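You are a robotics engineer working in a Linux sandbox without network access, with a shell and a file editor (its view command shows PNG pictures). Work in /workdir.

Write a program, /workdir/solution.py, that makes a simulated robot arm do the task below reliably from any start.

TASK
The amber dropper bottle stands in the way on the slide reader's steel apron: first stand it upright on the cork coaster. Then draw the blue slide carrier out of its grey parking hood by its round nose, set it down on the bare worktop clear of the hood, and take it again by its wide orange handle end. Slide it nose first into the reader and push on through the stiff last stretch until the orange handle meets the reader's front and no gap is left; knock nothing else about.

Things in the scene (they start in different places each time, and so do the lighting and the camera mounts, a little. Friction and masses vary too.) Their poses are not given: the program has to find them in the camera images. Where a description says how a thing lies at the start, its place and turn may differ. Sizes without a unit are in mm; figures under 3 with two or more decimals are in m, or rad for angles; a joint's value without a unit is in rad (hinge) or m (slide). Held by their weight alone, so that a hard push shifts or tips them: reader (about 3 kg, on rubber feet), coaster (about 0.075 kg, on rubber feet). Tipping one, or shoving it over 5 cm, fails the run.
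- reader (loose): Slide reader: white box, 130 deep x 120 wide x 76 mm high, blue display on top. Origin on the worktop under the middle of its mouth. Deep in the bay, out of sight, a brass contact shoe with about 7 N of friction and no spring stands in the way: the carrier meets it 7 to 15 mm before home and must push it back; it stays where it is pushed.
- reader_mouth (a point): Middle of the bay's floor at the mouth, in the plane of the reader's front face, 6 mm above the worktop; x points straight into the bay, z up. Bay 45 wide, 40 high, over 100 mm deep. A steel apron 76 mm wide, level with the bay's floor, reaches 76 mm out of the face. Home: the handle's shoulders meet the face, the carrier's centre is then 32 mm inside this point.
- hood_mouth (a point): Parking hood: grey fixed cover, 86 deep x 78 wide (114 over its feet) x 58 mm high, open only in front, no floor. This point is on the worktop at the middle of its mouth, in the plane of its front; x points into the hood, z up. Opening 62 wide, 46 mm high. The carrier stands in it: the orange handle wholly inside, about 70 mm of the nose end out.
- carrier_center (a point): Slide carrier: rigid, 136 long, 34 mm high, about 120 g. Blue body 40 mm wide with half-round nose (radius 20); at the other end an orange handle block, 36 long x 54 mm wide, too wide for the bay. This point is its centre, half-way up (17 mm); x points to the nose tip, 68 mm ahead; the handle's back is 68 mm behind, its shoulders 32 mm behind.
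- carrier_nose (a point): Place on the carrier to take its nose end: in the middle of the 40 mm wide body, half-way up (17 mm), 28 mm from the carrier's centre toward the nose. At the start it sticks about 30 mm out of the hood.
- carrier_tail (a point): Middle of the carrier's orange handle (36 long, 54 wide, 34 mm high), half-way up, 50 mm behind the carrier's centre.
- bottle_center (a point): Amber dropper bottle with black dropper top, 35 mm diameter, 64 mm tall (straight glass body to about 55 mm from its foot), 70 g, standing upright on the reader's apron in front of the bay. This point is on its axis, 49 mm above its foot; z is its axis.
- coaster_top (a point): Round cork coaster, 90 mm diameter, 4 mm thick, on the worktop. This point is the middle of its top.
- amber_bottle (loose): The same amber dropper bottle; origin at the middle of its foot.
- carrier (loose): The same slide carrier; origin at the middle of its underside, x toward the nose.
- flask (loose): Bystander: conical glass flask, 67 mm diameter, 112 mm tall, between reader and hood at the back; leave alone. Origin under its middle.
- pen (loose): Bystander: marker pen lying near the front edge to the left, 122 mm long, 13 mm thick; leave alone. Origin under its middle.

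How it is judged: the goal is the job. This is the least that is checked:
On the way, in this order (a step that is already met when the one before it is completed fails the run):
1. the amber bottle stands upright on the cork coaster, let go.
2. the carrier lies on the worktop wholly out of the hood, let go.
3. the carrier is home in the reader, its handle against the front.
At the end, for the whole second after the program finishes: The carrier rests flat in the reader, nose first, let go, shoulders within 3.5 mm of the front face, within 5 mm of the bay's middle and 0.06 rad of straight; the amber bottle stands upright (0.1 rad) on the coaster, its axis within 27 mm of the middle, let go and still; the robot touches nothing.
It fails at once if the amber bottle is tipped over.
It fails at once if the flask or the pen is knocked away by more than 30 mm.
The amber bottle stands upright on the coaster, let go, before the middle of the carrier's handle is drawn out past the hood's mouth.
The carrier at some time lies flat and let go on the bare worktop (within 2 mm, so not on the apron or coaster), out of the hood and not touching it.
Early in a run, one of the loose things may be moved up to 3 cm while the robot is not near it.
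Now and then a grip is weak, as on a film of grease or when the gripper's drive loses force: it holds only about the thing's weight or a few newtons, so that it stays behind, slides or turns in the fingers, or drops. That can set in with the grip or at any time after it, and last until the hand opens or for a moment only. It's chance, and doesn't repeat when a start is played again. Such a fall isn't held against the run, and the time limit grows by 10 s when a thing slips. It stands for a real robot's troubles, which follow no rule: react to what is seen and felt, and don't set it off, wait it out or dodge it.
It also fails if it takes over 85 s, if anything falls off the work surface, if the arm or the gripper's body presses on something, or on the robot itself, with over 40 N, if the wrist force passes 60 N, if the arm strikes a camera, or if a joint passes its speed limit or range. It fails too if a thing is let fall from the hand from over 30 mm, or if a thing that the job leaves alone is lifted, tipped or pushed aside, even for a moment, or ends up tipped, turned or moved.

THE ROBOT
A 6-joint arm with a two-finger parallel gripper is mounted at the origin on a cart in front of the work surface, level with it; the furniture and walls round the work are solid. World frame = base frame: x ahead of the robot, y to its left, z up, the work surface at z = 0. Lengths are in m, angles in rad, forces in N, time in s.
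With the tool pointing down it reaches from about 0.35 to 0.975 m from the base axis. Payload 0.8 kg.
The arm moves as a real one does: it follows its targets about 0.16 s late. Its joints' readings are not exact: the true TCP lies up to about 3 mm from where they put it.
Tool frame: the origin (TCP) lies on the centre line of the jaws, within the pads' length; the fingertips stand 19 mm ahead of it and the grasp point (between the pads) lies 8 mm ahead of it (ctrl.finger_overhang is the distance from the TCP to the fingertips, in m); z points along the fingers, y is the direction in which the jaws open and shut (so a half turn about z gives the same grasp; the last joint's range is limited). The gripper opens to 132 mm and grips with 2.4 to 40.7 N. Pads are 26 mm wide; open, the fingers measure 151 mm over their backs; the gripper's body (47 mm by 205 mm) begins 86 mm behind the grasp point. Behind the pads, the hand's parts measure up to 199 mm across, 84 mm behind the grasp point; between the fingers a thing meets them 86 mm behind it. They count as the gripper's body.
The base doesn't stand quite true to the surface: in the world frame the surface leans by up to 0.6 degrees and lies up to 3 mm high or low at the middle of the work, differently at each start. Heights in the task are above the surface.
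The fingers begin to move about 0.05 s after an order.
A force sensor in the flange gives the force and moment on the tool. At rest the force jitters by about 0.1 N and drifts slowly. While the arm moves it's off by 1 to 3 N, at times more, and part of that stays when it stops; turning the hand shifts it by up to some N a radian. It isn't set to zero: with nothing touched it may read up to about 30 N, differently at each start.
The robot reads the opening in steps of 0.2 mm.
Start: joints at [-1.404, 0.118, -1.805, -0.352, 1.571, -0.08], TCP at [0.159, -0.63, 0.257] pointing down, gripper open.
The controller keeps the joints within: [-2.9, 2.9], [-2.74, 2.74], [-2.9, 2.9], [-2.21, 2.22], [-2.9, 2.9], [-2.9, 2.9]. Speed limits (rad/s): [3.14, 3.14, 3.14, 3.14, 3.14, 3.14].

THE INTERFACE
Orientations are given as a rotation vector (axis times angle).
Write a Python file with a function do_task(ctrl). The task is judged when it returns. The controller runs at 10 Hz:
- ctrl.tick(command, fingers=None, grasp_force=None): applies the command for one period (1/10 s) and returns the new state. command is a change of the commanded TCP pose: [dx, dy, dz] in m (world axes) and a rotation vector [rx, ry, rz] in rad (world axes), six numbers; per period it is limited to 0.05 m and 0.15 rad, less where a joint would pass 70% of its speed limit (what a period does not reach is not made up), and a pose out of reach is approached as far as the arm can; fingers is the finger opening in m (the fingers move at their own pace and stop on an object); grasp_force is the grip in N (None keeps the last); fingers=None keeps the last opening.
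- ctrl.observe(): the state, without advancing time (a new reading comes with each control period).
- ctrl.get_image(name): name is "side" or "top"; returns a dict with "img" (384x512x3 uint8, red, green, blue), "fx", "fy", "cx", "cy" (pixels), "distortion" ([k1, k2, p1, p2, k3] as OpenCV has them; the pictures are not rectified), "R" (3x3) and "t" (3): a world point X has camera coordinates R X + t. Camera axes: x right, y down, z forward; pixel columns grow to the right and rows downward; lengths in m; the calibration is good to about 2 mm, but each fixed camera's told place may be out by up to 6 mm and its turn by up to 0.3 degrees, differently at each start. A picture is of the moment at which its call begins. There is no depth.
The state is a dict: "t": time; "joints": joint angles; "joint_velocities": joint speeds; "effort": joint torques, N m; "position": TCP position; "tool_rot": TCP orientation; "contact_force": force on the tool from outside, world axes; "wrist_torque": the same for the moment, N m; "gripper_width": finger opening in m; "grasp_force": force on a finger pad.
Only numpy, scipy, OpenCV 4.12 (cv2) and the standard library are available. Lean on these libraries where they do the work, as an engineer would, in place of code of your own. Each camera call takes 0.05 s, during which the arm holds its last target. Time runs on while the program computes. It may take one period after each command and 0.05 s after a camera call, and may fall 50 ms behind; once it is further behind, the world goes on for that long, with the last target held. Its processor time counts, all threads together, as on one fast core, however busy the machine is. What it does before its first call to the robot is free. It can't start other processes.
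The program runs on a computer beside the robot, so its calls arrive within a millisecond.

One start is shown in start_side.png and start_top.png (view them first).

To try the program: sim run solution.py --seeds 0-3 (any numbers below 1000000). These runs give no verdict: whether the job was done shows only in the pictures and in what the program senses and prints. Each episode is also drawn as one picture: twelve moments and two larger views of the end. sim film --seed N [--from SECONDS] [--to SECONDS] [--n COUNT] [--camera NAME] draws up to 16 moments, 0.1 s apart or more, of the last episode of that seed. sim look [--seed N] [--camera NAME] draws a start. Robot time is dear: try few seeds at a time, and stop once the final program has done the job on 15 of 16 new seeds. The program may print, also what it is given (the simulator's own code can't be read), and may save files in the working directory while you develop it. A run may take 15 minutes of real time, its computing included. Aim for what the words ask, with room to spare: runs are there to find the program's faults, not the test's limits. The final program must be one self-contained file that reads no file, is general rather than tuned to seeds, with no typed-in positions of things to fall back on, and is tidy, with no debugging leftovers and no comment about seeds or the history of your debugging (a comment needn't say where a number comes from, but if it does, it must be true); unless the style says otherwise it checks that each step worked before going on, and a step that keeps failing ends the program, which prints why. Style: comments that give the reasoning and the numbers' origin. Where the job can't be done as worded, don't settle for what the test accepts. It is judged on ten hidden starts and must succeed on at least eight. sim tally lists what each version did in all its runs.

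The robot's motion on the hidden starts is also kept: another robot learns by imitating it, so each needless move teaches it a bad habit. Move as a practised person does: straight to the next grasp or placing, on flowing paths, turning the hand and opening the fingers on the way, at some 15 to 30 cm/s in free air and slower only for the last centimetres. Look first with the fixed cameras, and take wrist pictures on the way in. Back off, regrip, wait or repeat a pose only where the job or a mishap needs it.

```bash
cd /workdir; ls -la; sim --help; nproc; python3 -V
```

View /workdir/start_side.png

View /workdir/start_top.png

```text
total 616
drwxr-xr-x  3 agent agent   4096 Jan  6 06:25 .
drwxr-xr-x 23 root  root    4096 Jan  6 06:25 ..
drwxr-xr-x  2 agent agent   4096 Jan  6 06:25 pics
-rw-r--r--  1 agent agent 284593 Jan  1  1970 start_side.png
-rw-r--r--  1 agent agent 328158 Jan  1  1970 start_top.png
usage: sim [-h] {run,look,film,tally} ...

positional arguments:
  {run,look,film,tally}

options:
  -h, --help            show this help message and exit
4
Python 3.13.15
```

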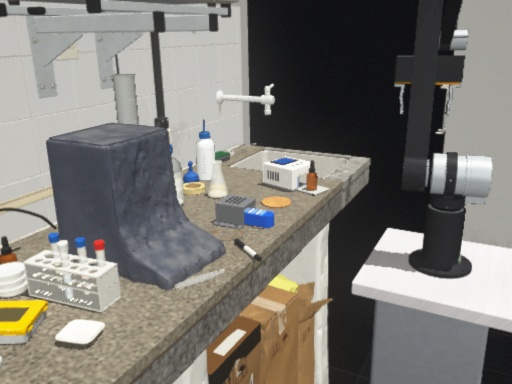

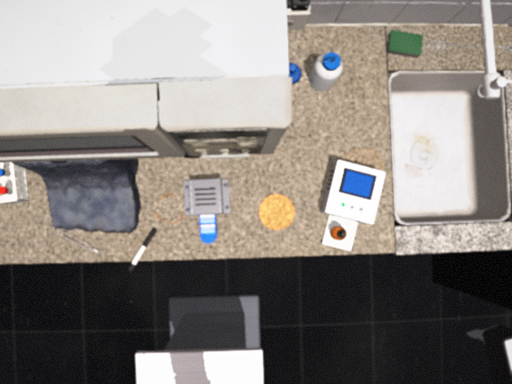

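```bash
cd /workdir; for c in run look film tally; do sim $c --help; done; ls pics
cat > probe.py <<'E'
import numpy as np, pickle, os, time
def do_task(ctrl):
    s=ctrl.observe(); print(s); print([a for a in dir(ctrl) if not a.startswith('_')], ctrl.finger_overhang)
    d={}
    for n in ('top','side'):
        d[n]=ctrl.get_image(n)
        print({k:v for k,v in d[n].items() if k!='img'})
        print(-np.array(d[n]['R']).T@np.array(d[n]['t']))
    d['top2']=ctrl.get_image('top');d['side2']=ctrl.get_image('side')
    pickle.dump(d,open('data/p%d.pkl'%time.time_ns(),'wb'))
E
mkdir -p data; sim run probe.py --seeds 0; ls data pics
```

```text
usage: sim run [-h] [--seeds SEEDS] [--film] program

positional arguments:
  program

options:
  -h, --help     show this help message and exit
  --seeds SEEDS
  --film
usage: sim look [-h] [--seed SEED] [--camera CAMERA]

options:
  -h, --help       show this help message and exit
  --seed SEED
  --camera CAMERA
usage: sim film [-h] [--seed SEED] [--from START] [--to STOP] [--n N]
                [--camera CAMERA]

options:
  -h, --help       show this help message and exit
  --seed SEED
  --from START
  --to STOP
  --n N
  --camera CAMERA
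usage: sim tally [-h] [program]

positional arguments:
  program

options:
  -h, --help  show this help message and exit
seed 0: ran (1.5 s)
  peaks (forces smoothed over 0.04 s; joint_speed as a share of its limit): {'wrist_N': 1.21, 'joint_speed': 0.01}
  printed:
    {'t': 0.0, 'joints': array([-1.40288696,  0.11817998, -1.81736561, -0.33815597,  1.56860159,
           -0.08007779]), 'joint_velocities': array([ 0.00070115, -0.01308432,  0.03410519, -0.0391826 ,  0.01136156,
           -0.00084228]), 'effort': array([ 3.87410327e-03, -1.78819778e+01,  1.06066168e+01, -1.74124524e+00,
           -6.61606510e-03,  1.34332326e-02]), 'position': array([ 0.15761376, -0.62261988,  0.24759099]), 'tool_rot': array([-2.46612086,  1.91946708,  0.03296198]), 'contact_force': array([  8.41300275,  16.31435474, -27.3357651 ]), 'wrist_torque': array([ 0.54099528, -0.02921732,  0.14955029]), 'grasp_force': 0.0, 'gripper_width': 0.13228600000000001}
    ['Unreachable', 'finger_overhang', 'get_image', 'observe', 'tick'] 0.019
    {'fx': 550.8599976217608, 'fy': 550.8599976217608, 'cx': 247.8601260089264, 'cy': 190.7497527268278, 'distortion': array([-0.12247794,  0.        ,  0.        ,  0.        ,  0.        ]), 'R': array([[ 0.00269127, -0.99998793, -0.00411138],
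           [-0.99883235, -0.00248979, -0.04824673],
           [ 0.04823591,  0.00423642, -0.99882699]]), 't': array([-0.10813828,  0.5668814 ,  1.35501503])}
    [ 0.50115012 -0.11246597  1.38033115]
    {'fx': 476.5223552049785, 'fy': 476.5223552049785, 'cx': 250.43097793417886, 'cy': 182.71597475111986, 'distortion': array([0.02486778, 0.        , 0.        , 0.        , 0.        ]), 'R': array([[-0.87983475, -0.4749705 , -0.01714195],
           [-0.13317447,  0.28099357, -0.95042473],
           [ 0.45624048, -0.83393384, -0.31048185]]), 't': array([0.41659373, 0.17158312, 1.05821094])}
    [-0.09341454  1.03213388  0.49877335]
1 run
data:
p1799216782014675497.pkl

pics:
```

```bash
cd /workdir; sed -i 's/print(s); print.*$/pass/; /print({k/d' probe.py; sim run probe.py --seeds 1-7 | grep -v peaks; sim look --seed 1; sim look --seed 1 --camera top; ls data pics
cat > view.py <<'E'
import pickle,glob,cv2,numpy as np
fs=sorted(glob.glob('data/p*.pkl'))
T=[];S=[]
for f in fs:
    d=pickle.load(open(f,'rb'))
    T.append(cv2.resize(d['top']['img'][130:290,110:420,::-1],None,fx=3,fy=3,interpolation=cv2.INTER_CUBIC))
    S.append(cv2.resize(d['side']['img'][130:280,170:370,::-1],None,fx=4,fy=4,interpolation=cv2.INTER_CUBIC))
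for n,A in(('T',T),('S',S)):
    cv2.imwrite(f'{n}.png',np.vstack([np.hstack(A[i:i+2]) for i in range(0,8,2)]))
E
python3 view.py
```

View /workdir/T.png

View /workdir/S.png

```text
seed 1: ran (1.5 s)
  printed:
    [ 0.51205768 -0.11472183  1.37334676]
    [-0.07165023  1.04016582  0.51718276]
seed 2: ran (1.5 s)
  printed:
    [ 0.4844932  -0.13272296  1.40120238]
    [-0.07173607  1.03128697  0.51415582]
seed 3: ran (1.5 s)
  printed:
    [ 0.48835735 -0.12744193  1.39391725]
    [-0.09885965  1.03093144  0.499038  ]
seed 4: ran (1.5 s)
  printed:
    [ 0.51093065 -0.1148484   1.37293495]
    [-0.08386237  1.04206541  0.51800143]
seed 5: ran (1.5 s)
  printed:
    [ 0.47755771 -0.12910633  1.39883576]
    [-0.06486822  1.02536811  0.50775802]
seed 6: ran (1.5 s)
  printed:
    [ 0.49507101 -0.13824482  1.40343378]
    [-0.0869497   1.02892886  0.52275912]
seed 7: ran (1.5 s)
  printed:
    [ 0.49558525 -0.11767715  1.37103446]
    [-0.09398835  1.01191263  0.49140572]
7 run
picture: /workdir/pics/look_1.png
picture: /workdir/pics/look_2.png
data:
p1799216782014675497.pkl
p1799216798836975515.pkl
p1799216798877500382.pkl
p1799216798907301250.pkl
p1799216799420370350.pkl
p1799216804193664085.pkl
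p1799216804250783632.pkl
p1799216804437350571.pkl

pics:
look_1.png
look_2.png
```

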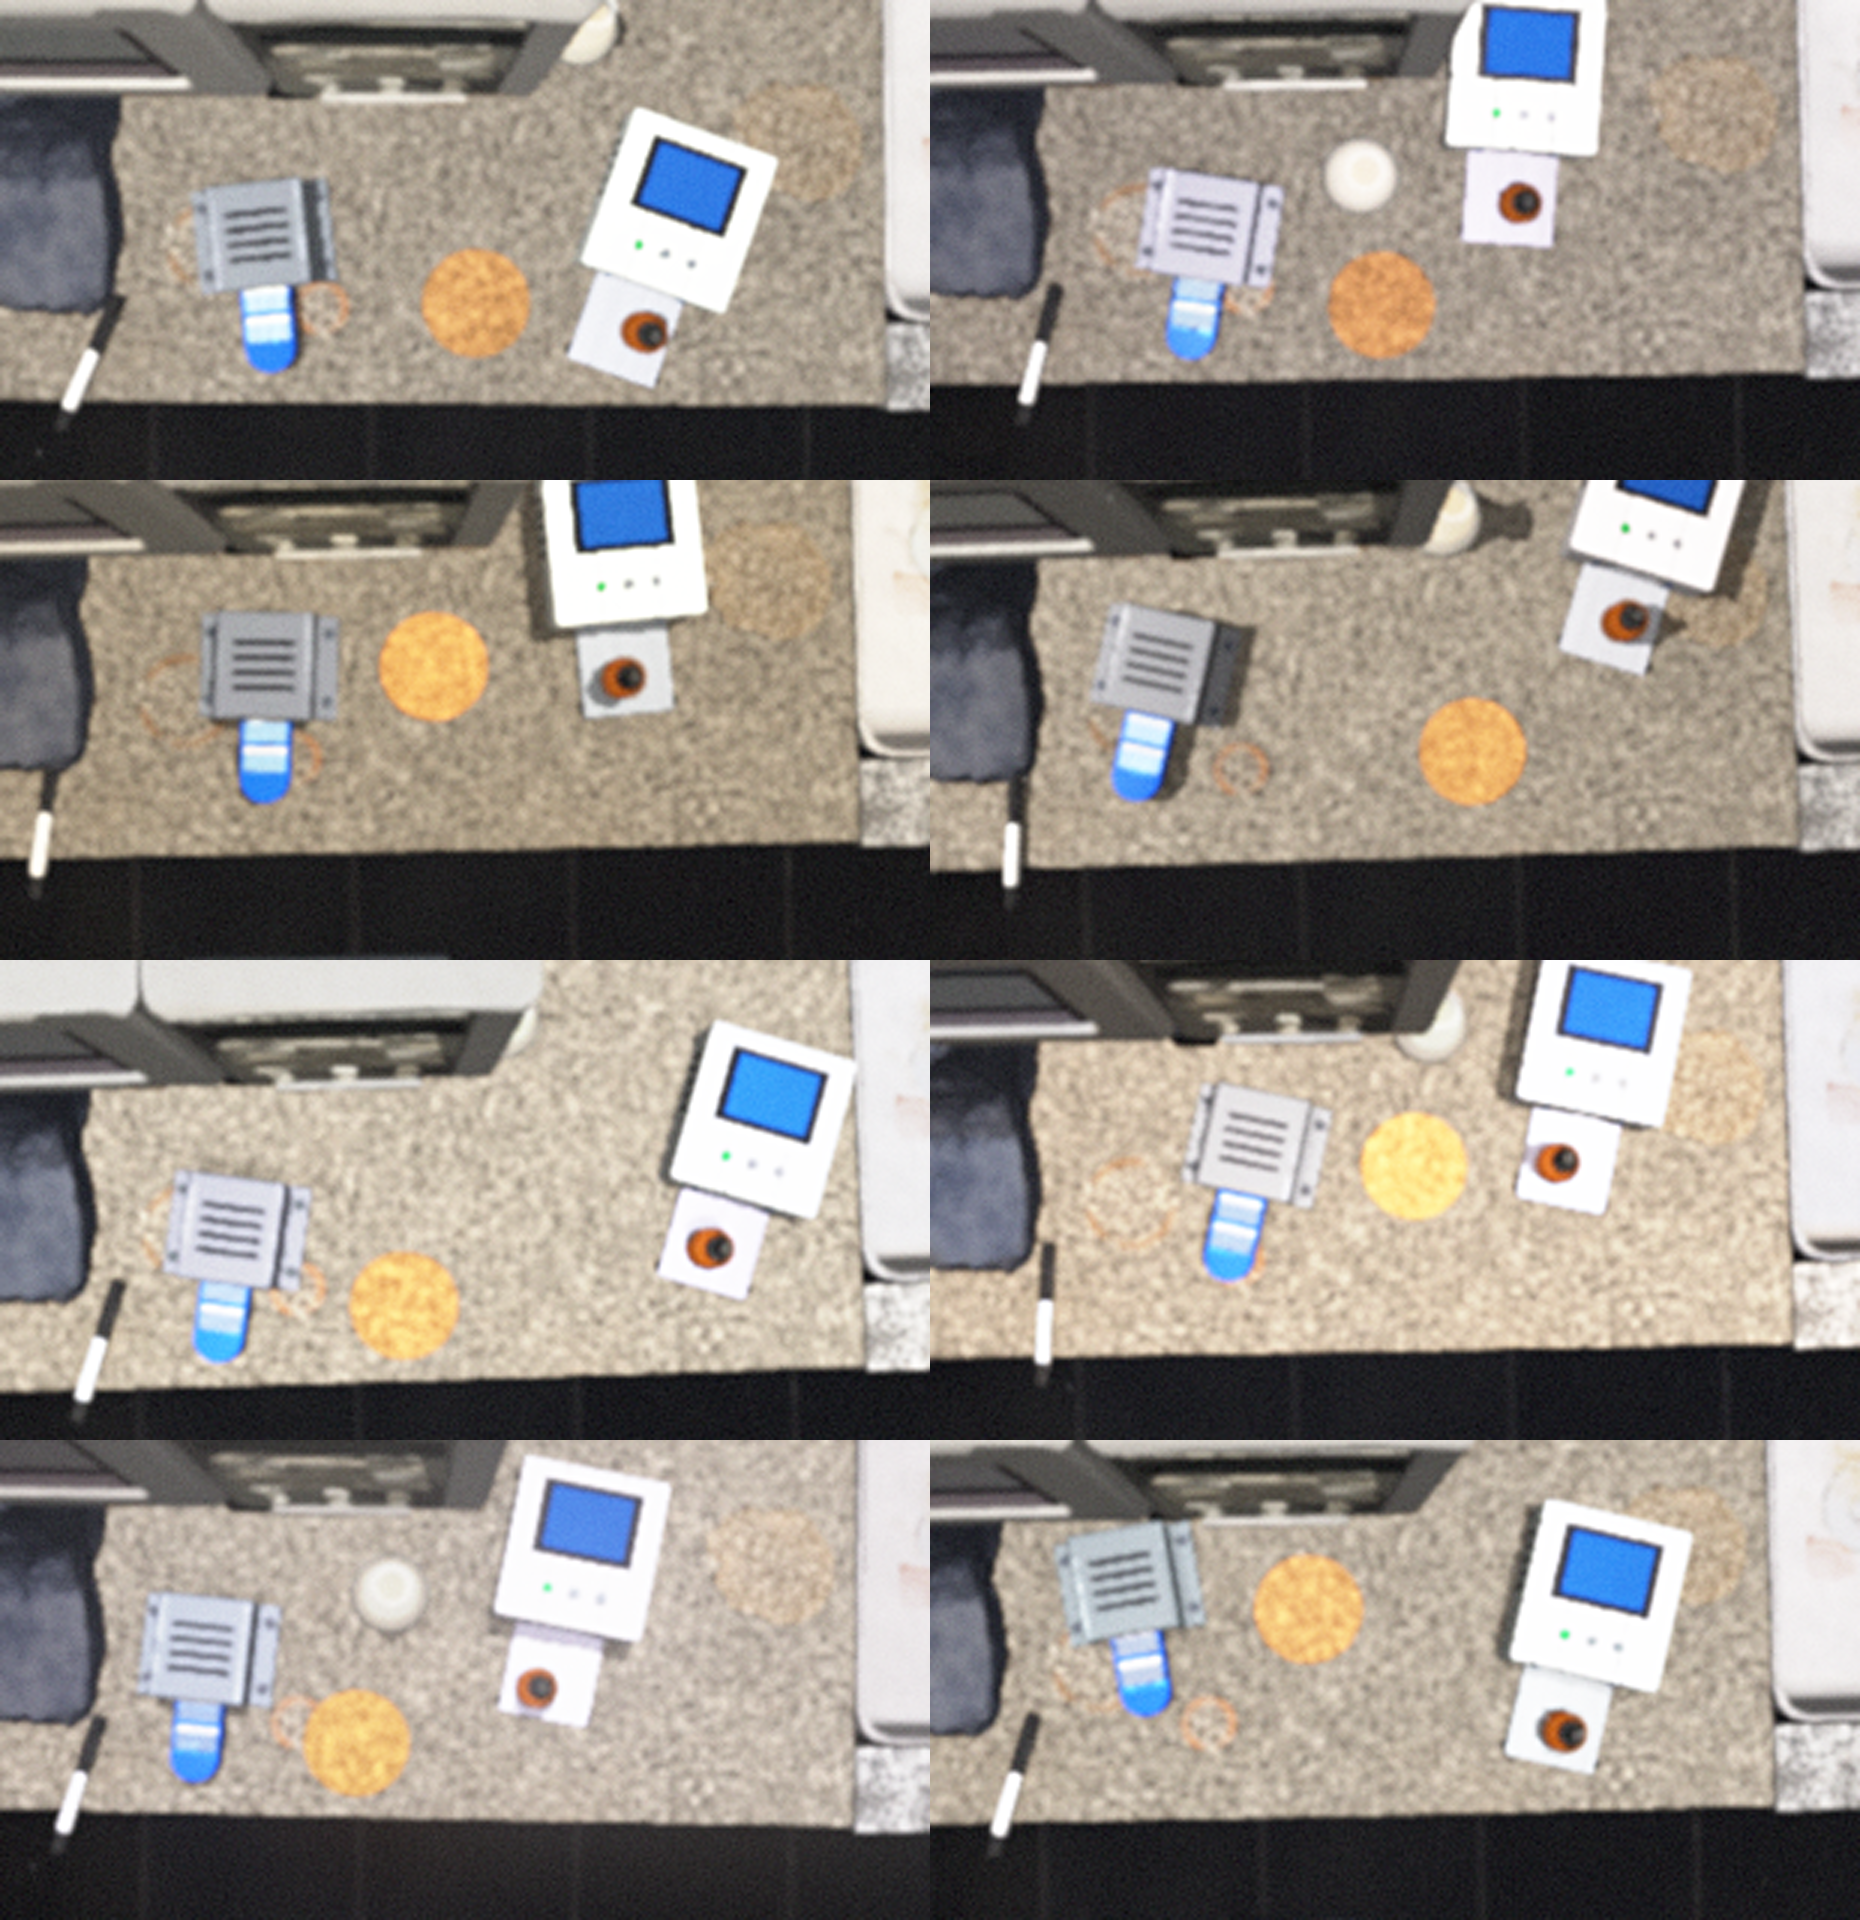

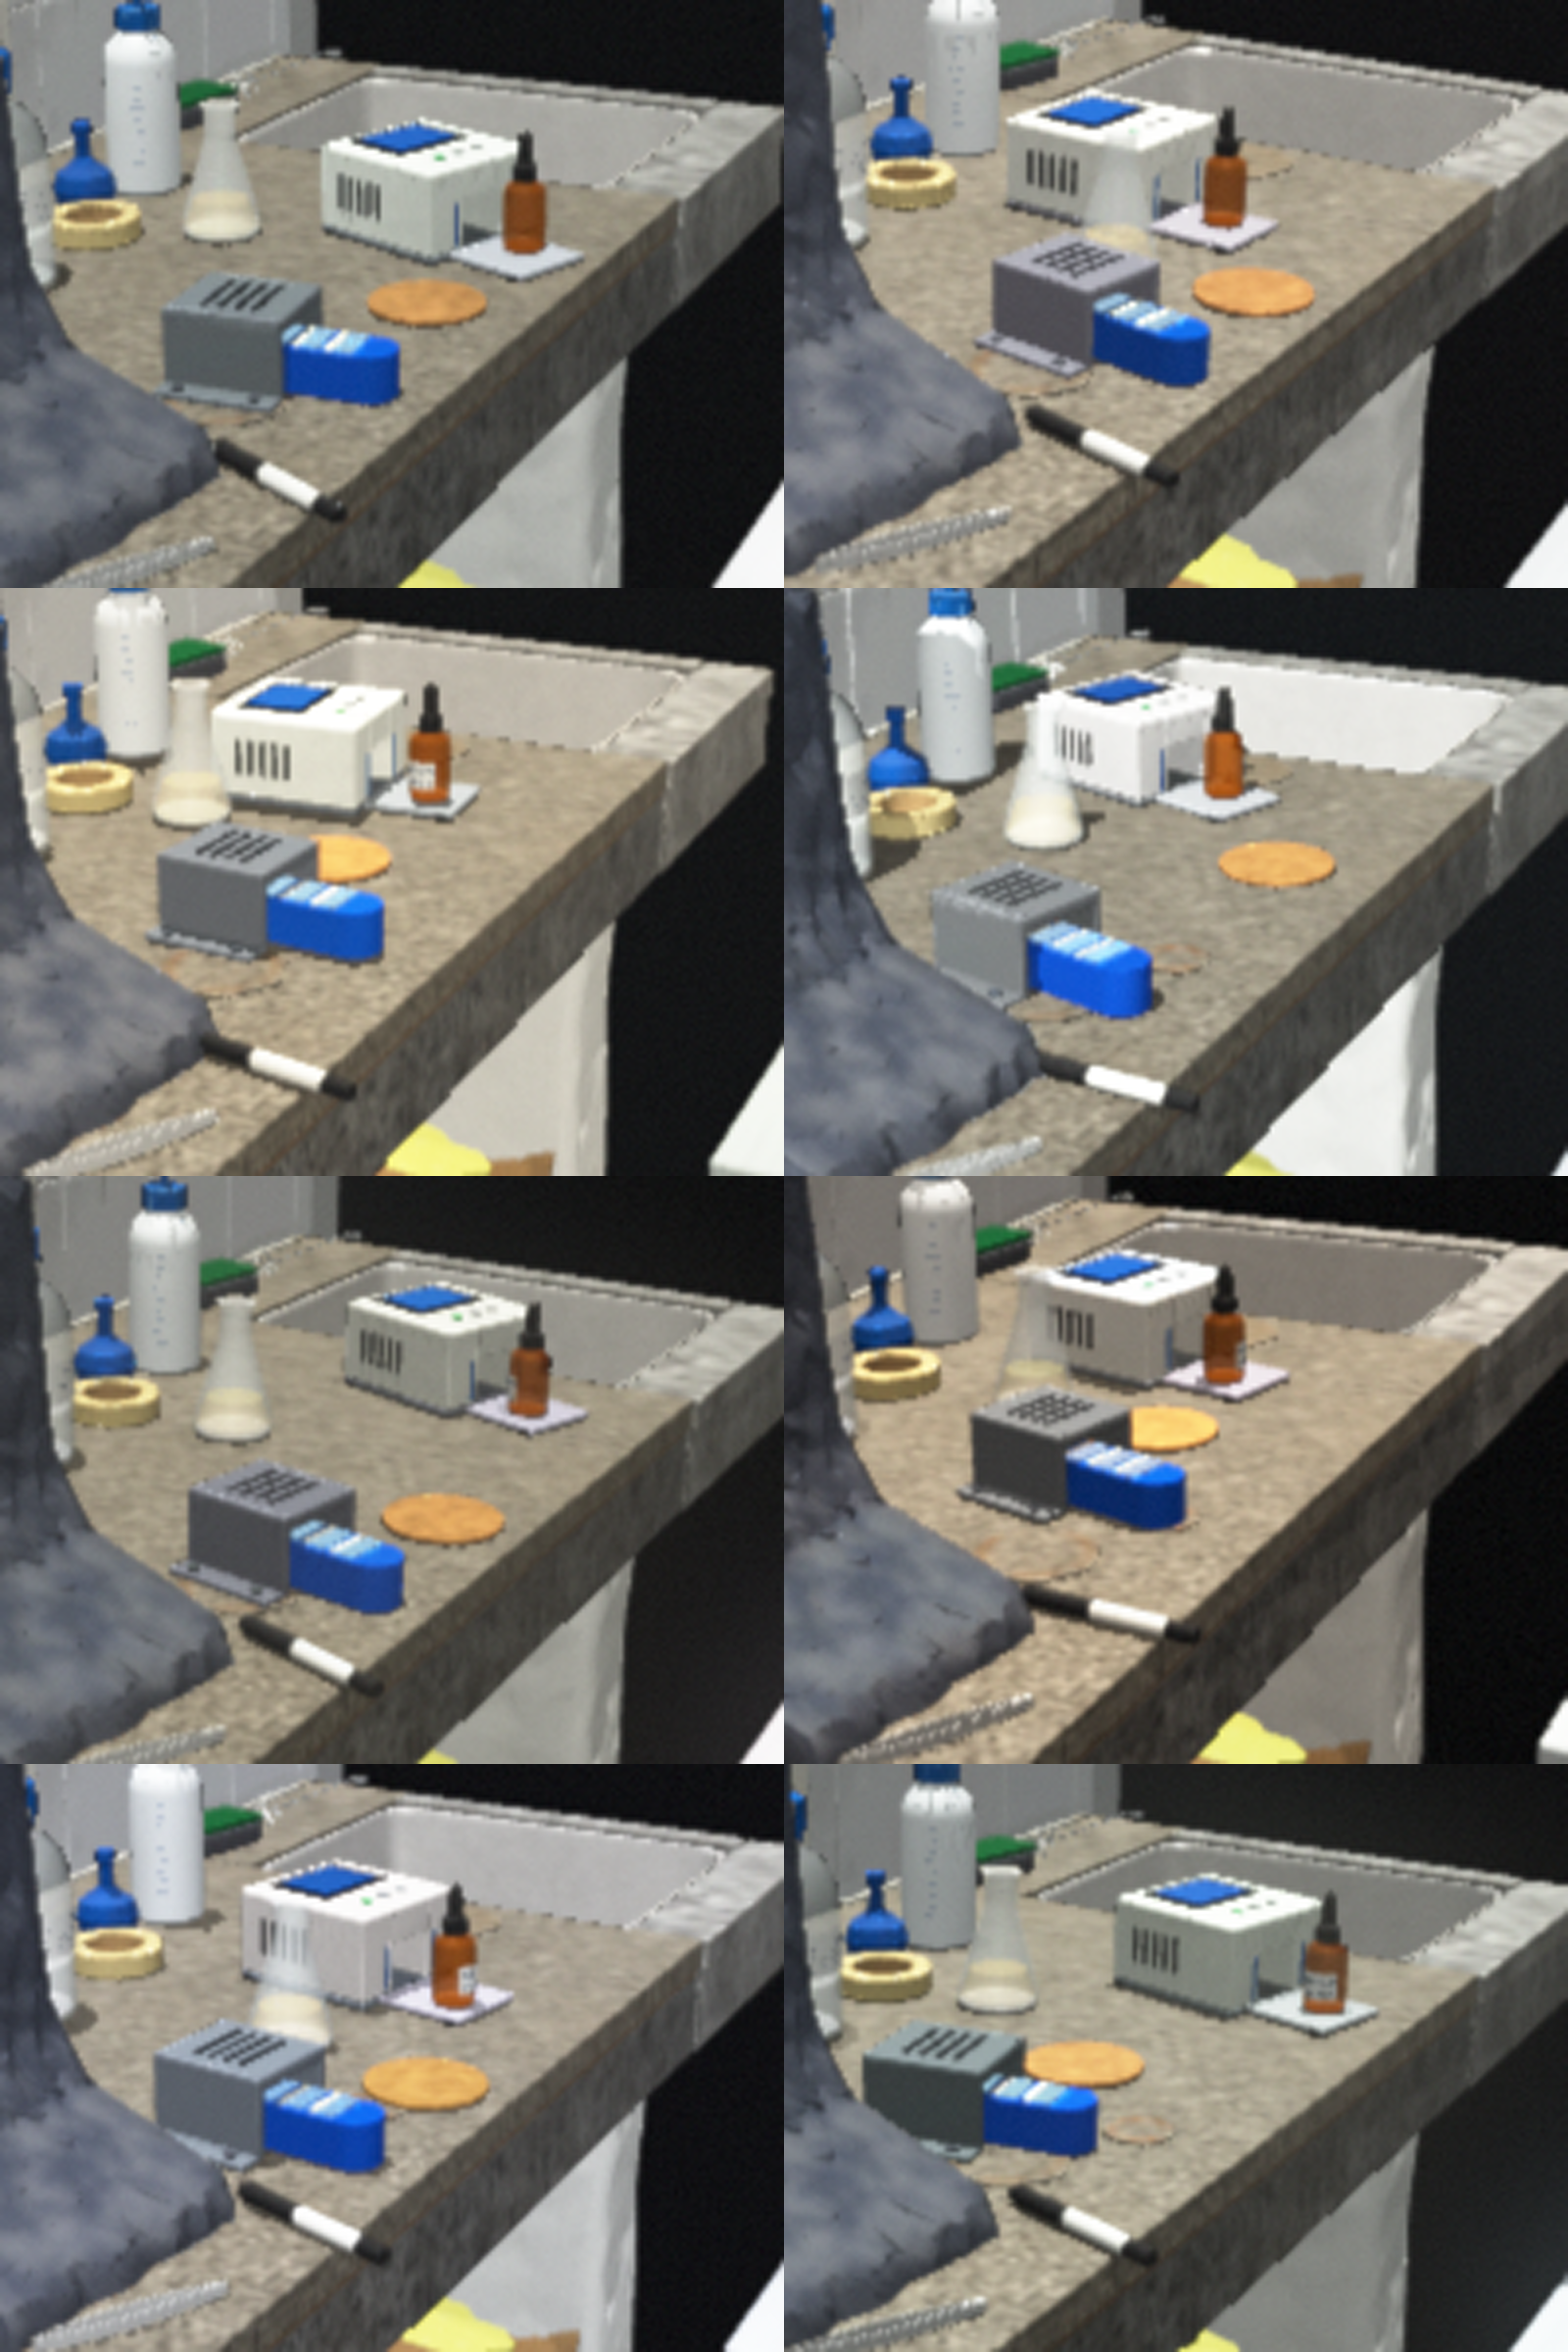

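```bash
cd /workdir; cat > ortho.py <<'E'
import pickle,glob,cv2,numpy as np
fs=sorted(glob.glob('data/p*.pkl'))
def proj(c,P):
    Q=P@np.array(c['R']).T+c['t'];u=Q[...,:2]/Q[...,2:];r=(u**2).sum(-1,keepdims=True);u=u*(1+c['distortion'][0]*r)
    return u*[c['fx'],c['fy']]+[c['cx'],c['cy']]
T=[]
for f in fs:
    d=pickle.load(open(f,'rb'));c=d['top']
    X,Y=np.meshgrid(np.arange(.85,.33,-.001),np.arange(.35,-.55,-.001),indexing='ij')
    m=proj(c,np.dstack([X,Y,0*X])).astype(np.float32)
    o=cv2.remap(c['img'][...,::-1],m[...,0],m[...,1],cv2.INTER_CUBIC)
    for x in (.4,.5,.6,.7,.8):
        for y in np.arange(-.5,.35,.1):
            cv2.drawMarker(o,(int(round((.35-y)*1000)),int(round((.85-x)*1000))),(0,0,255),cv2.MARKER_CROSS,8)
            cv2.putText(o,'%.1f,%.1f'%(x,y),(int((.35-y)*1000),int((.85-x)*1000)-3),0,.33,(0,0,255))
    T.append(o)
cv2.imwrite('T.png',np.vstack([np.hstack(T[i:i+2]) for i in range(0,8,2)]))
E
python3 ortho.py
```

View /workdir/T.png

View /workdir/pics/look_1.png

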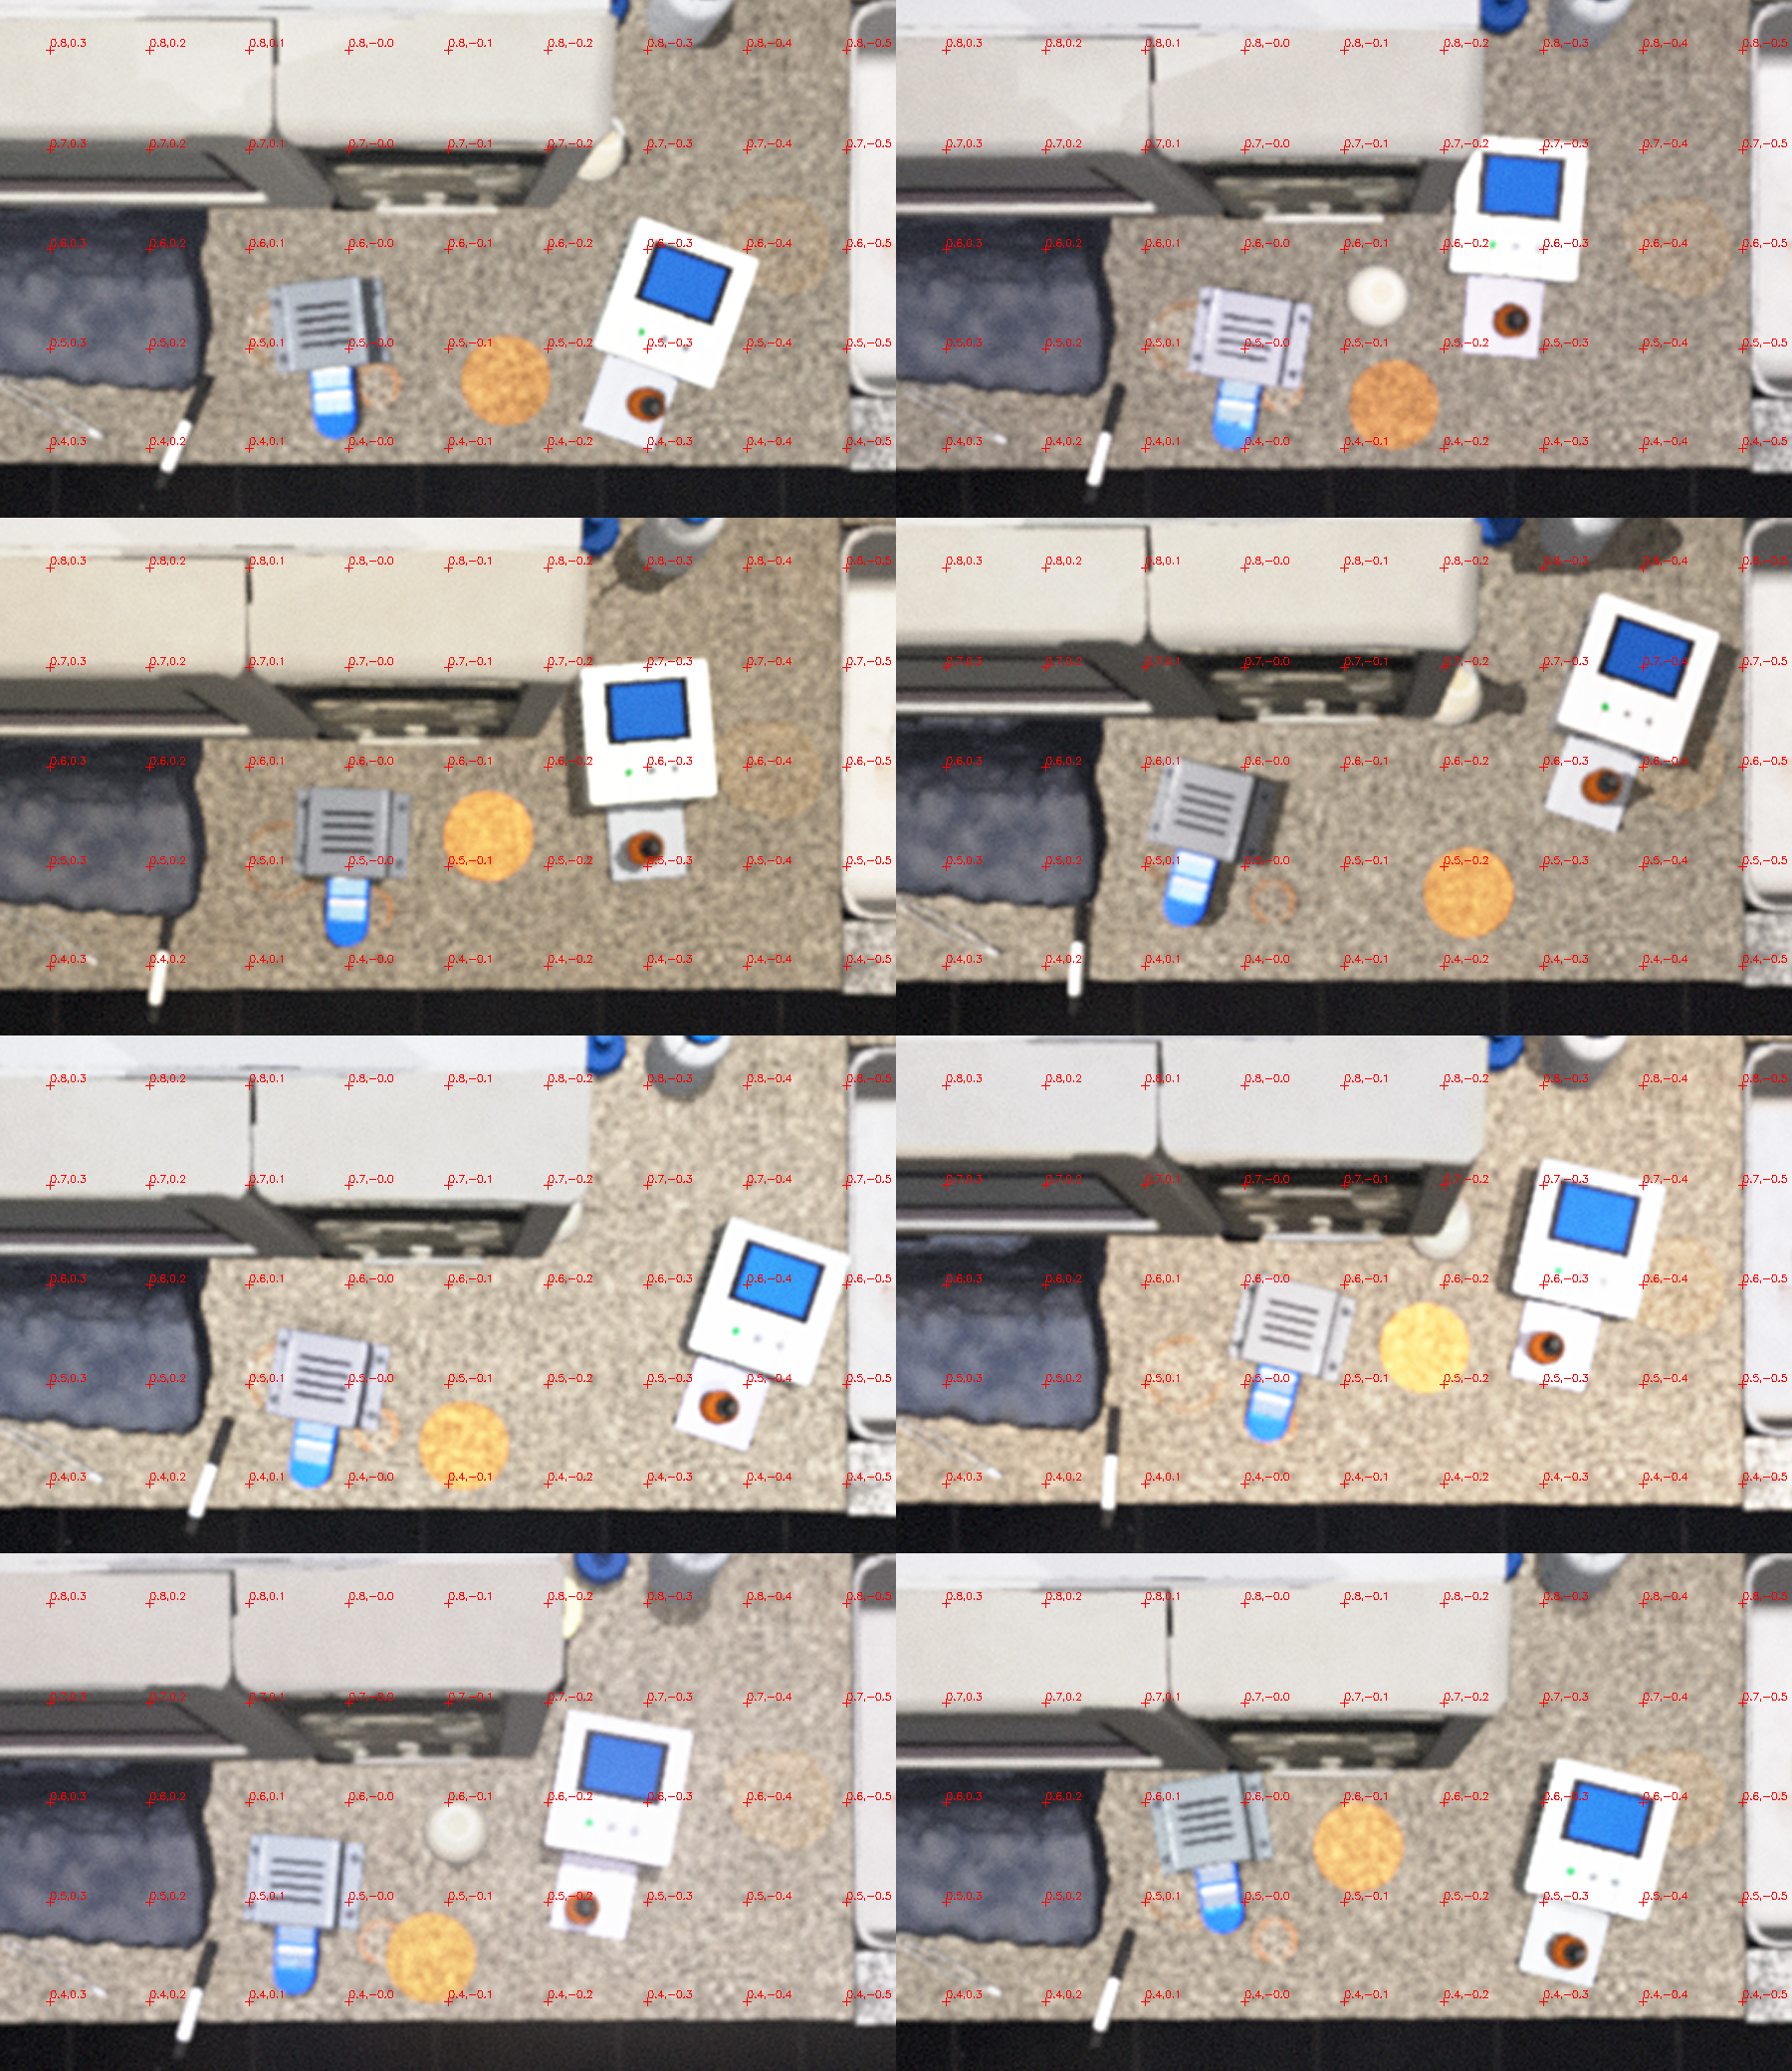

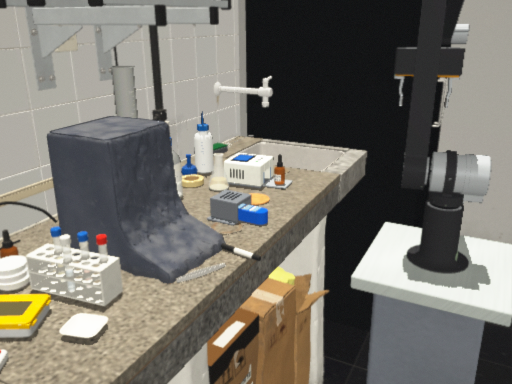

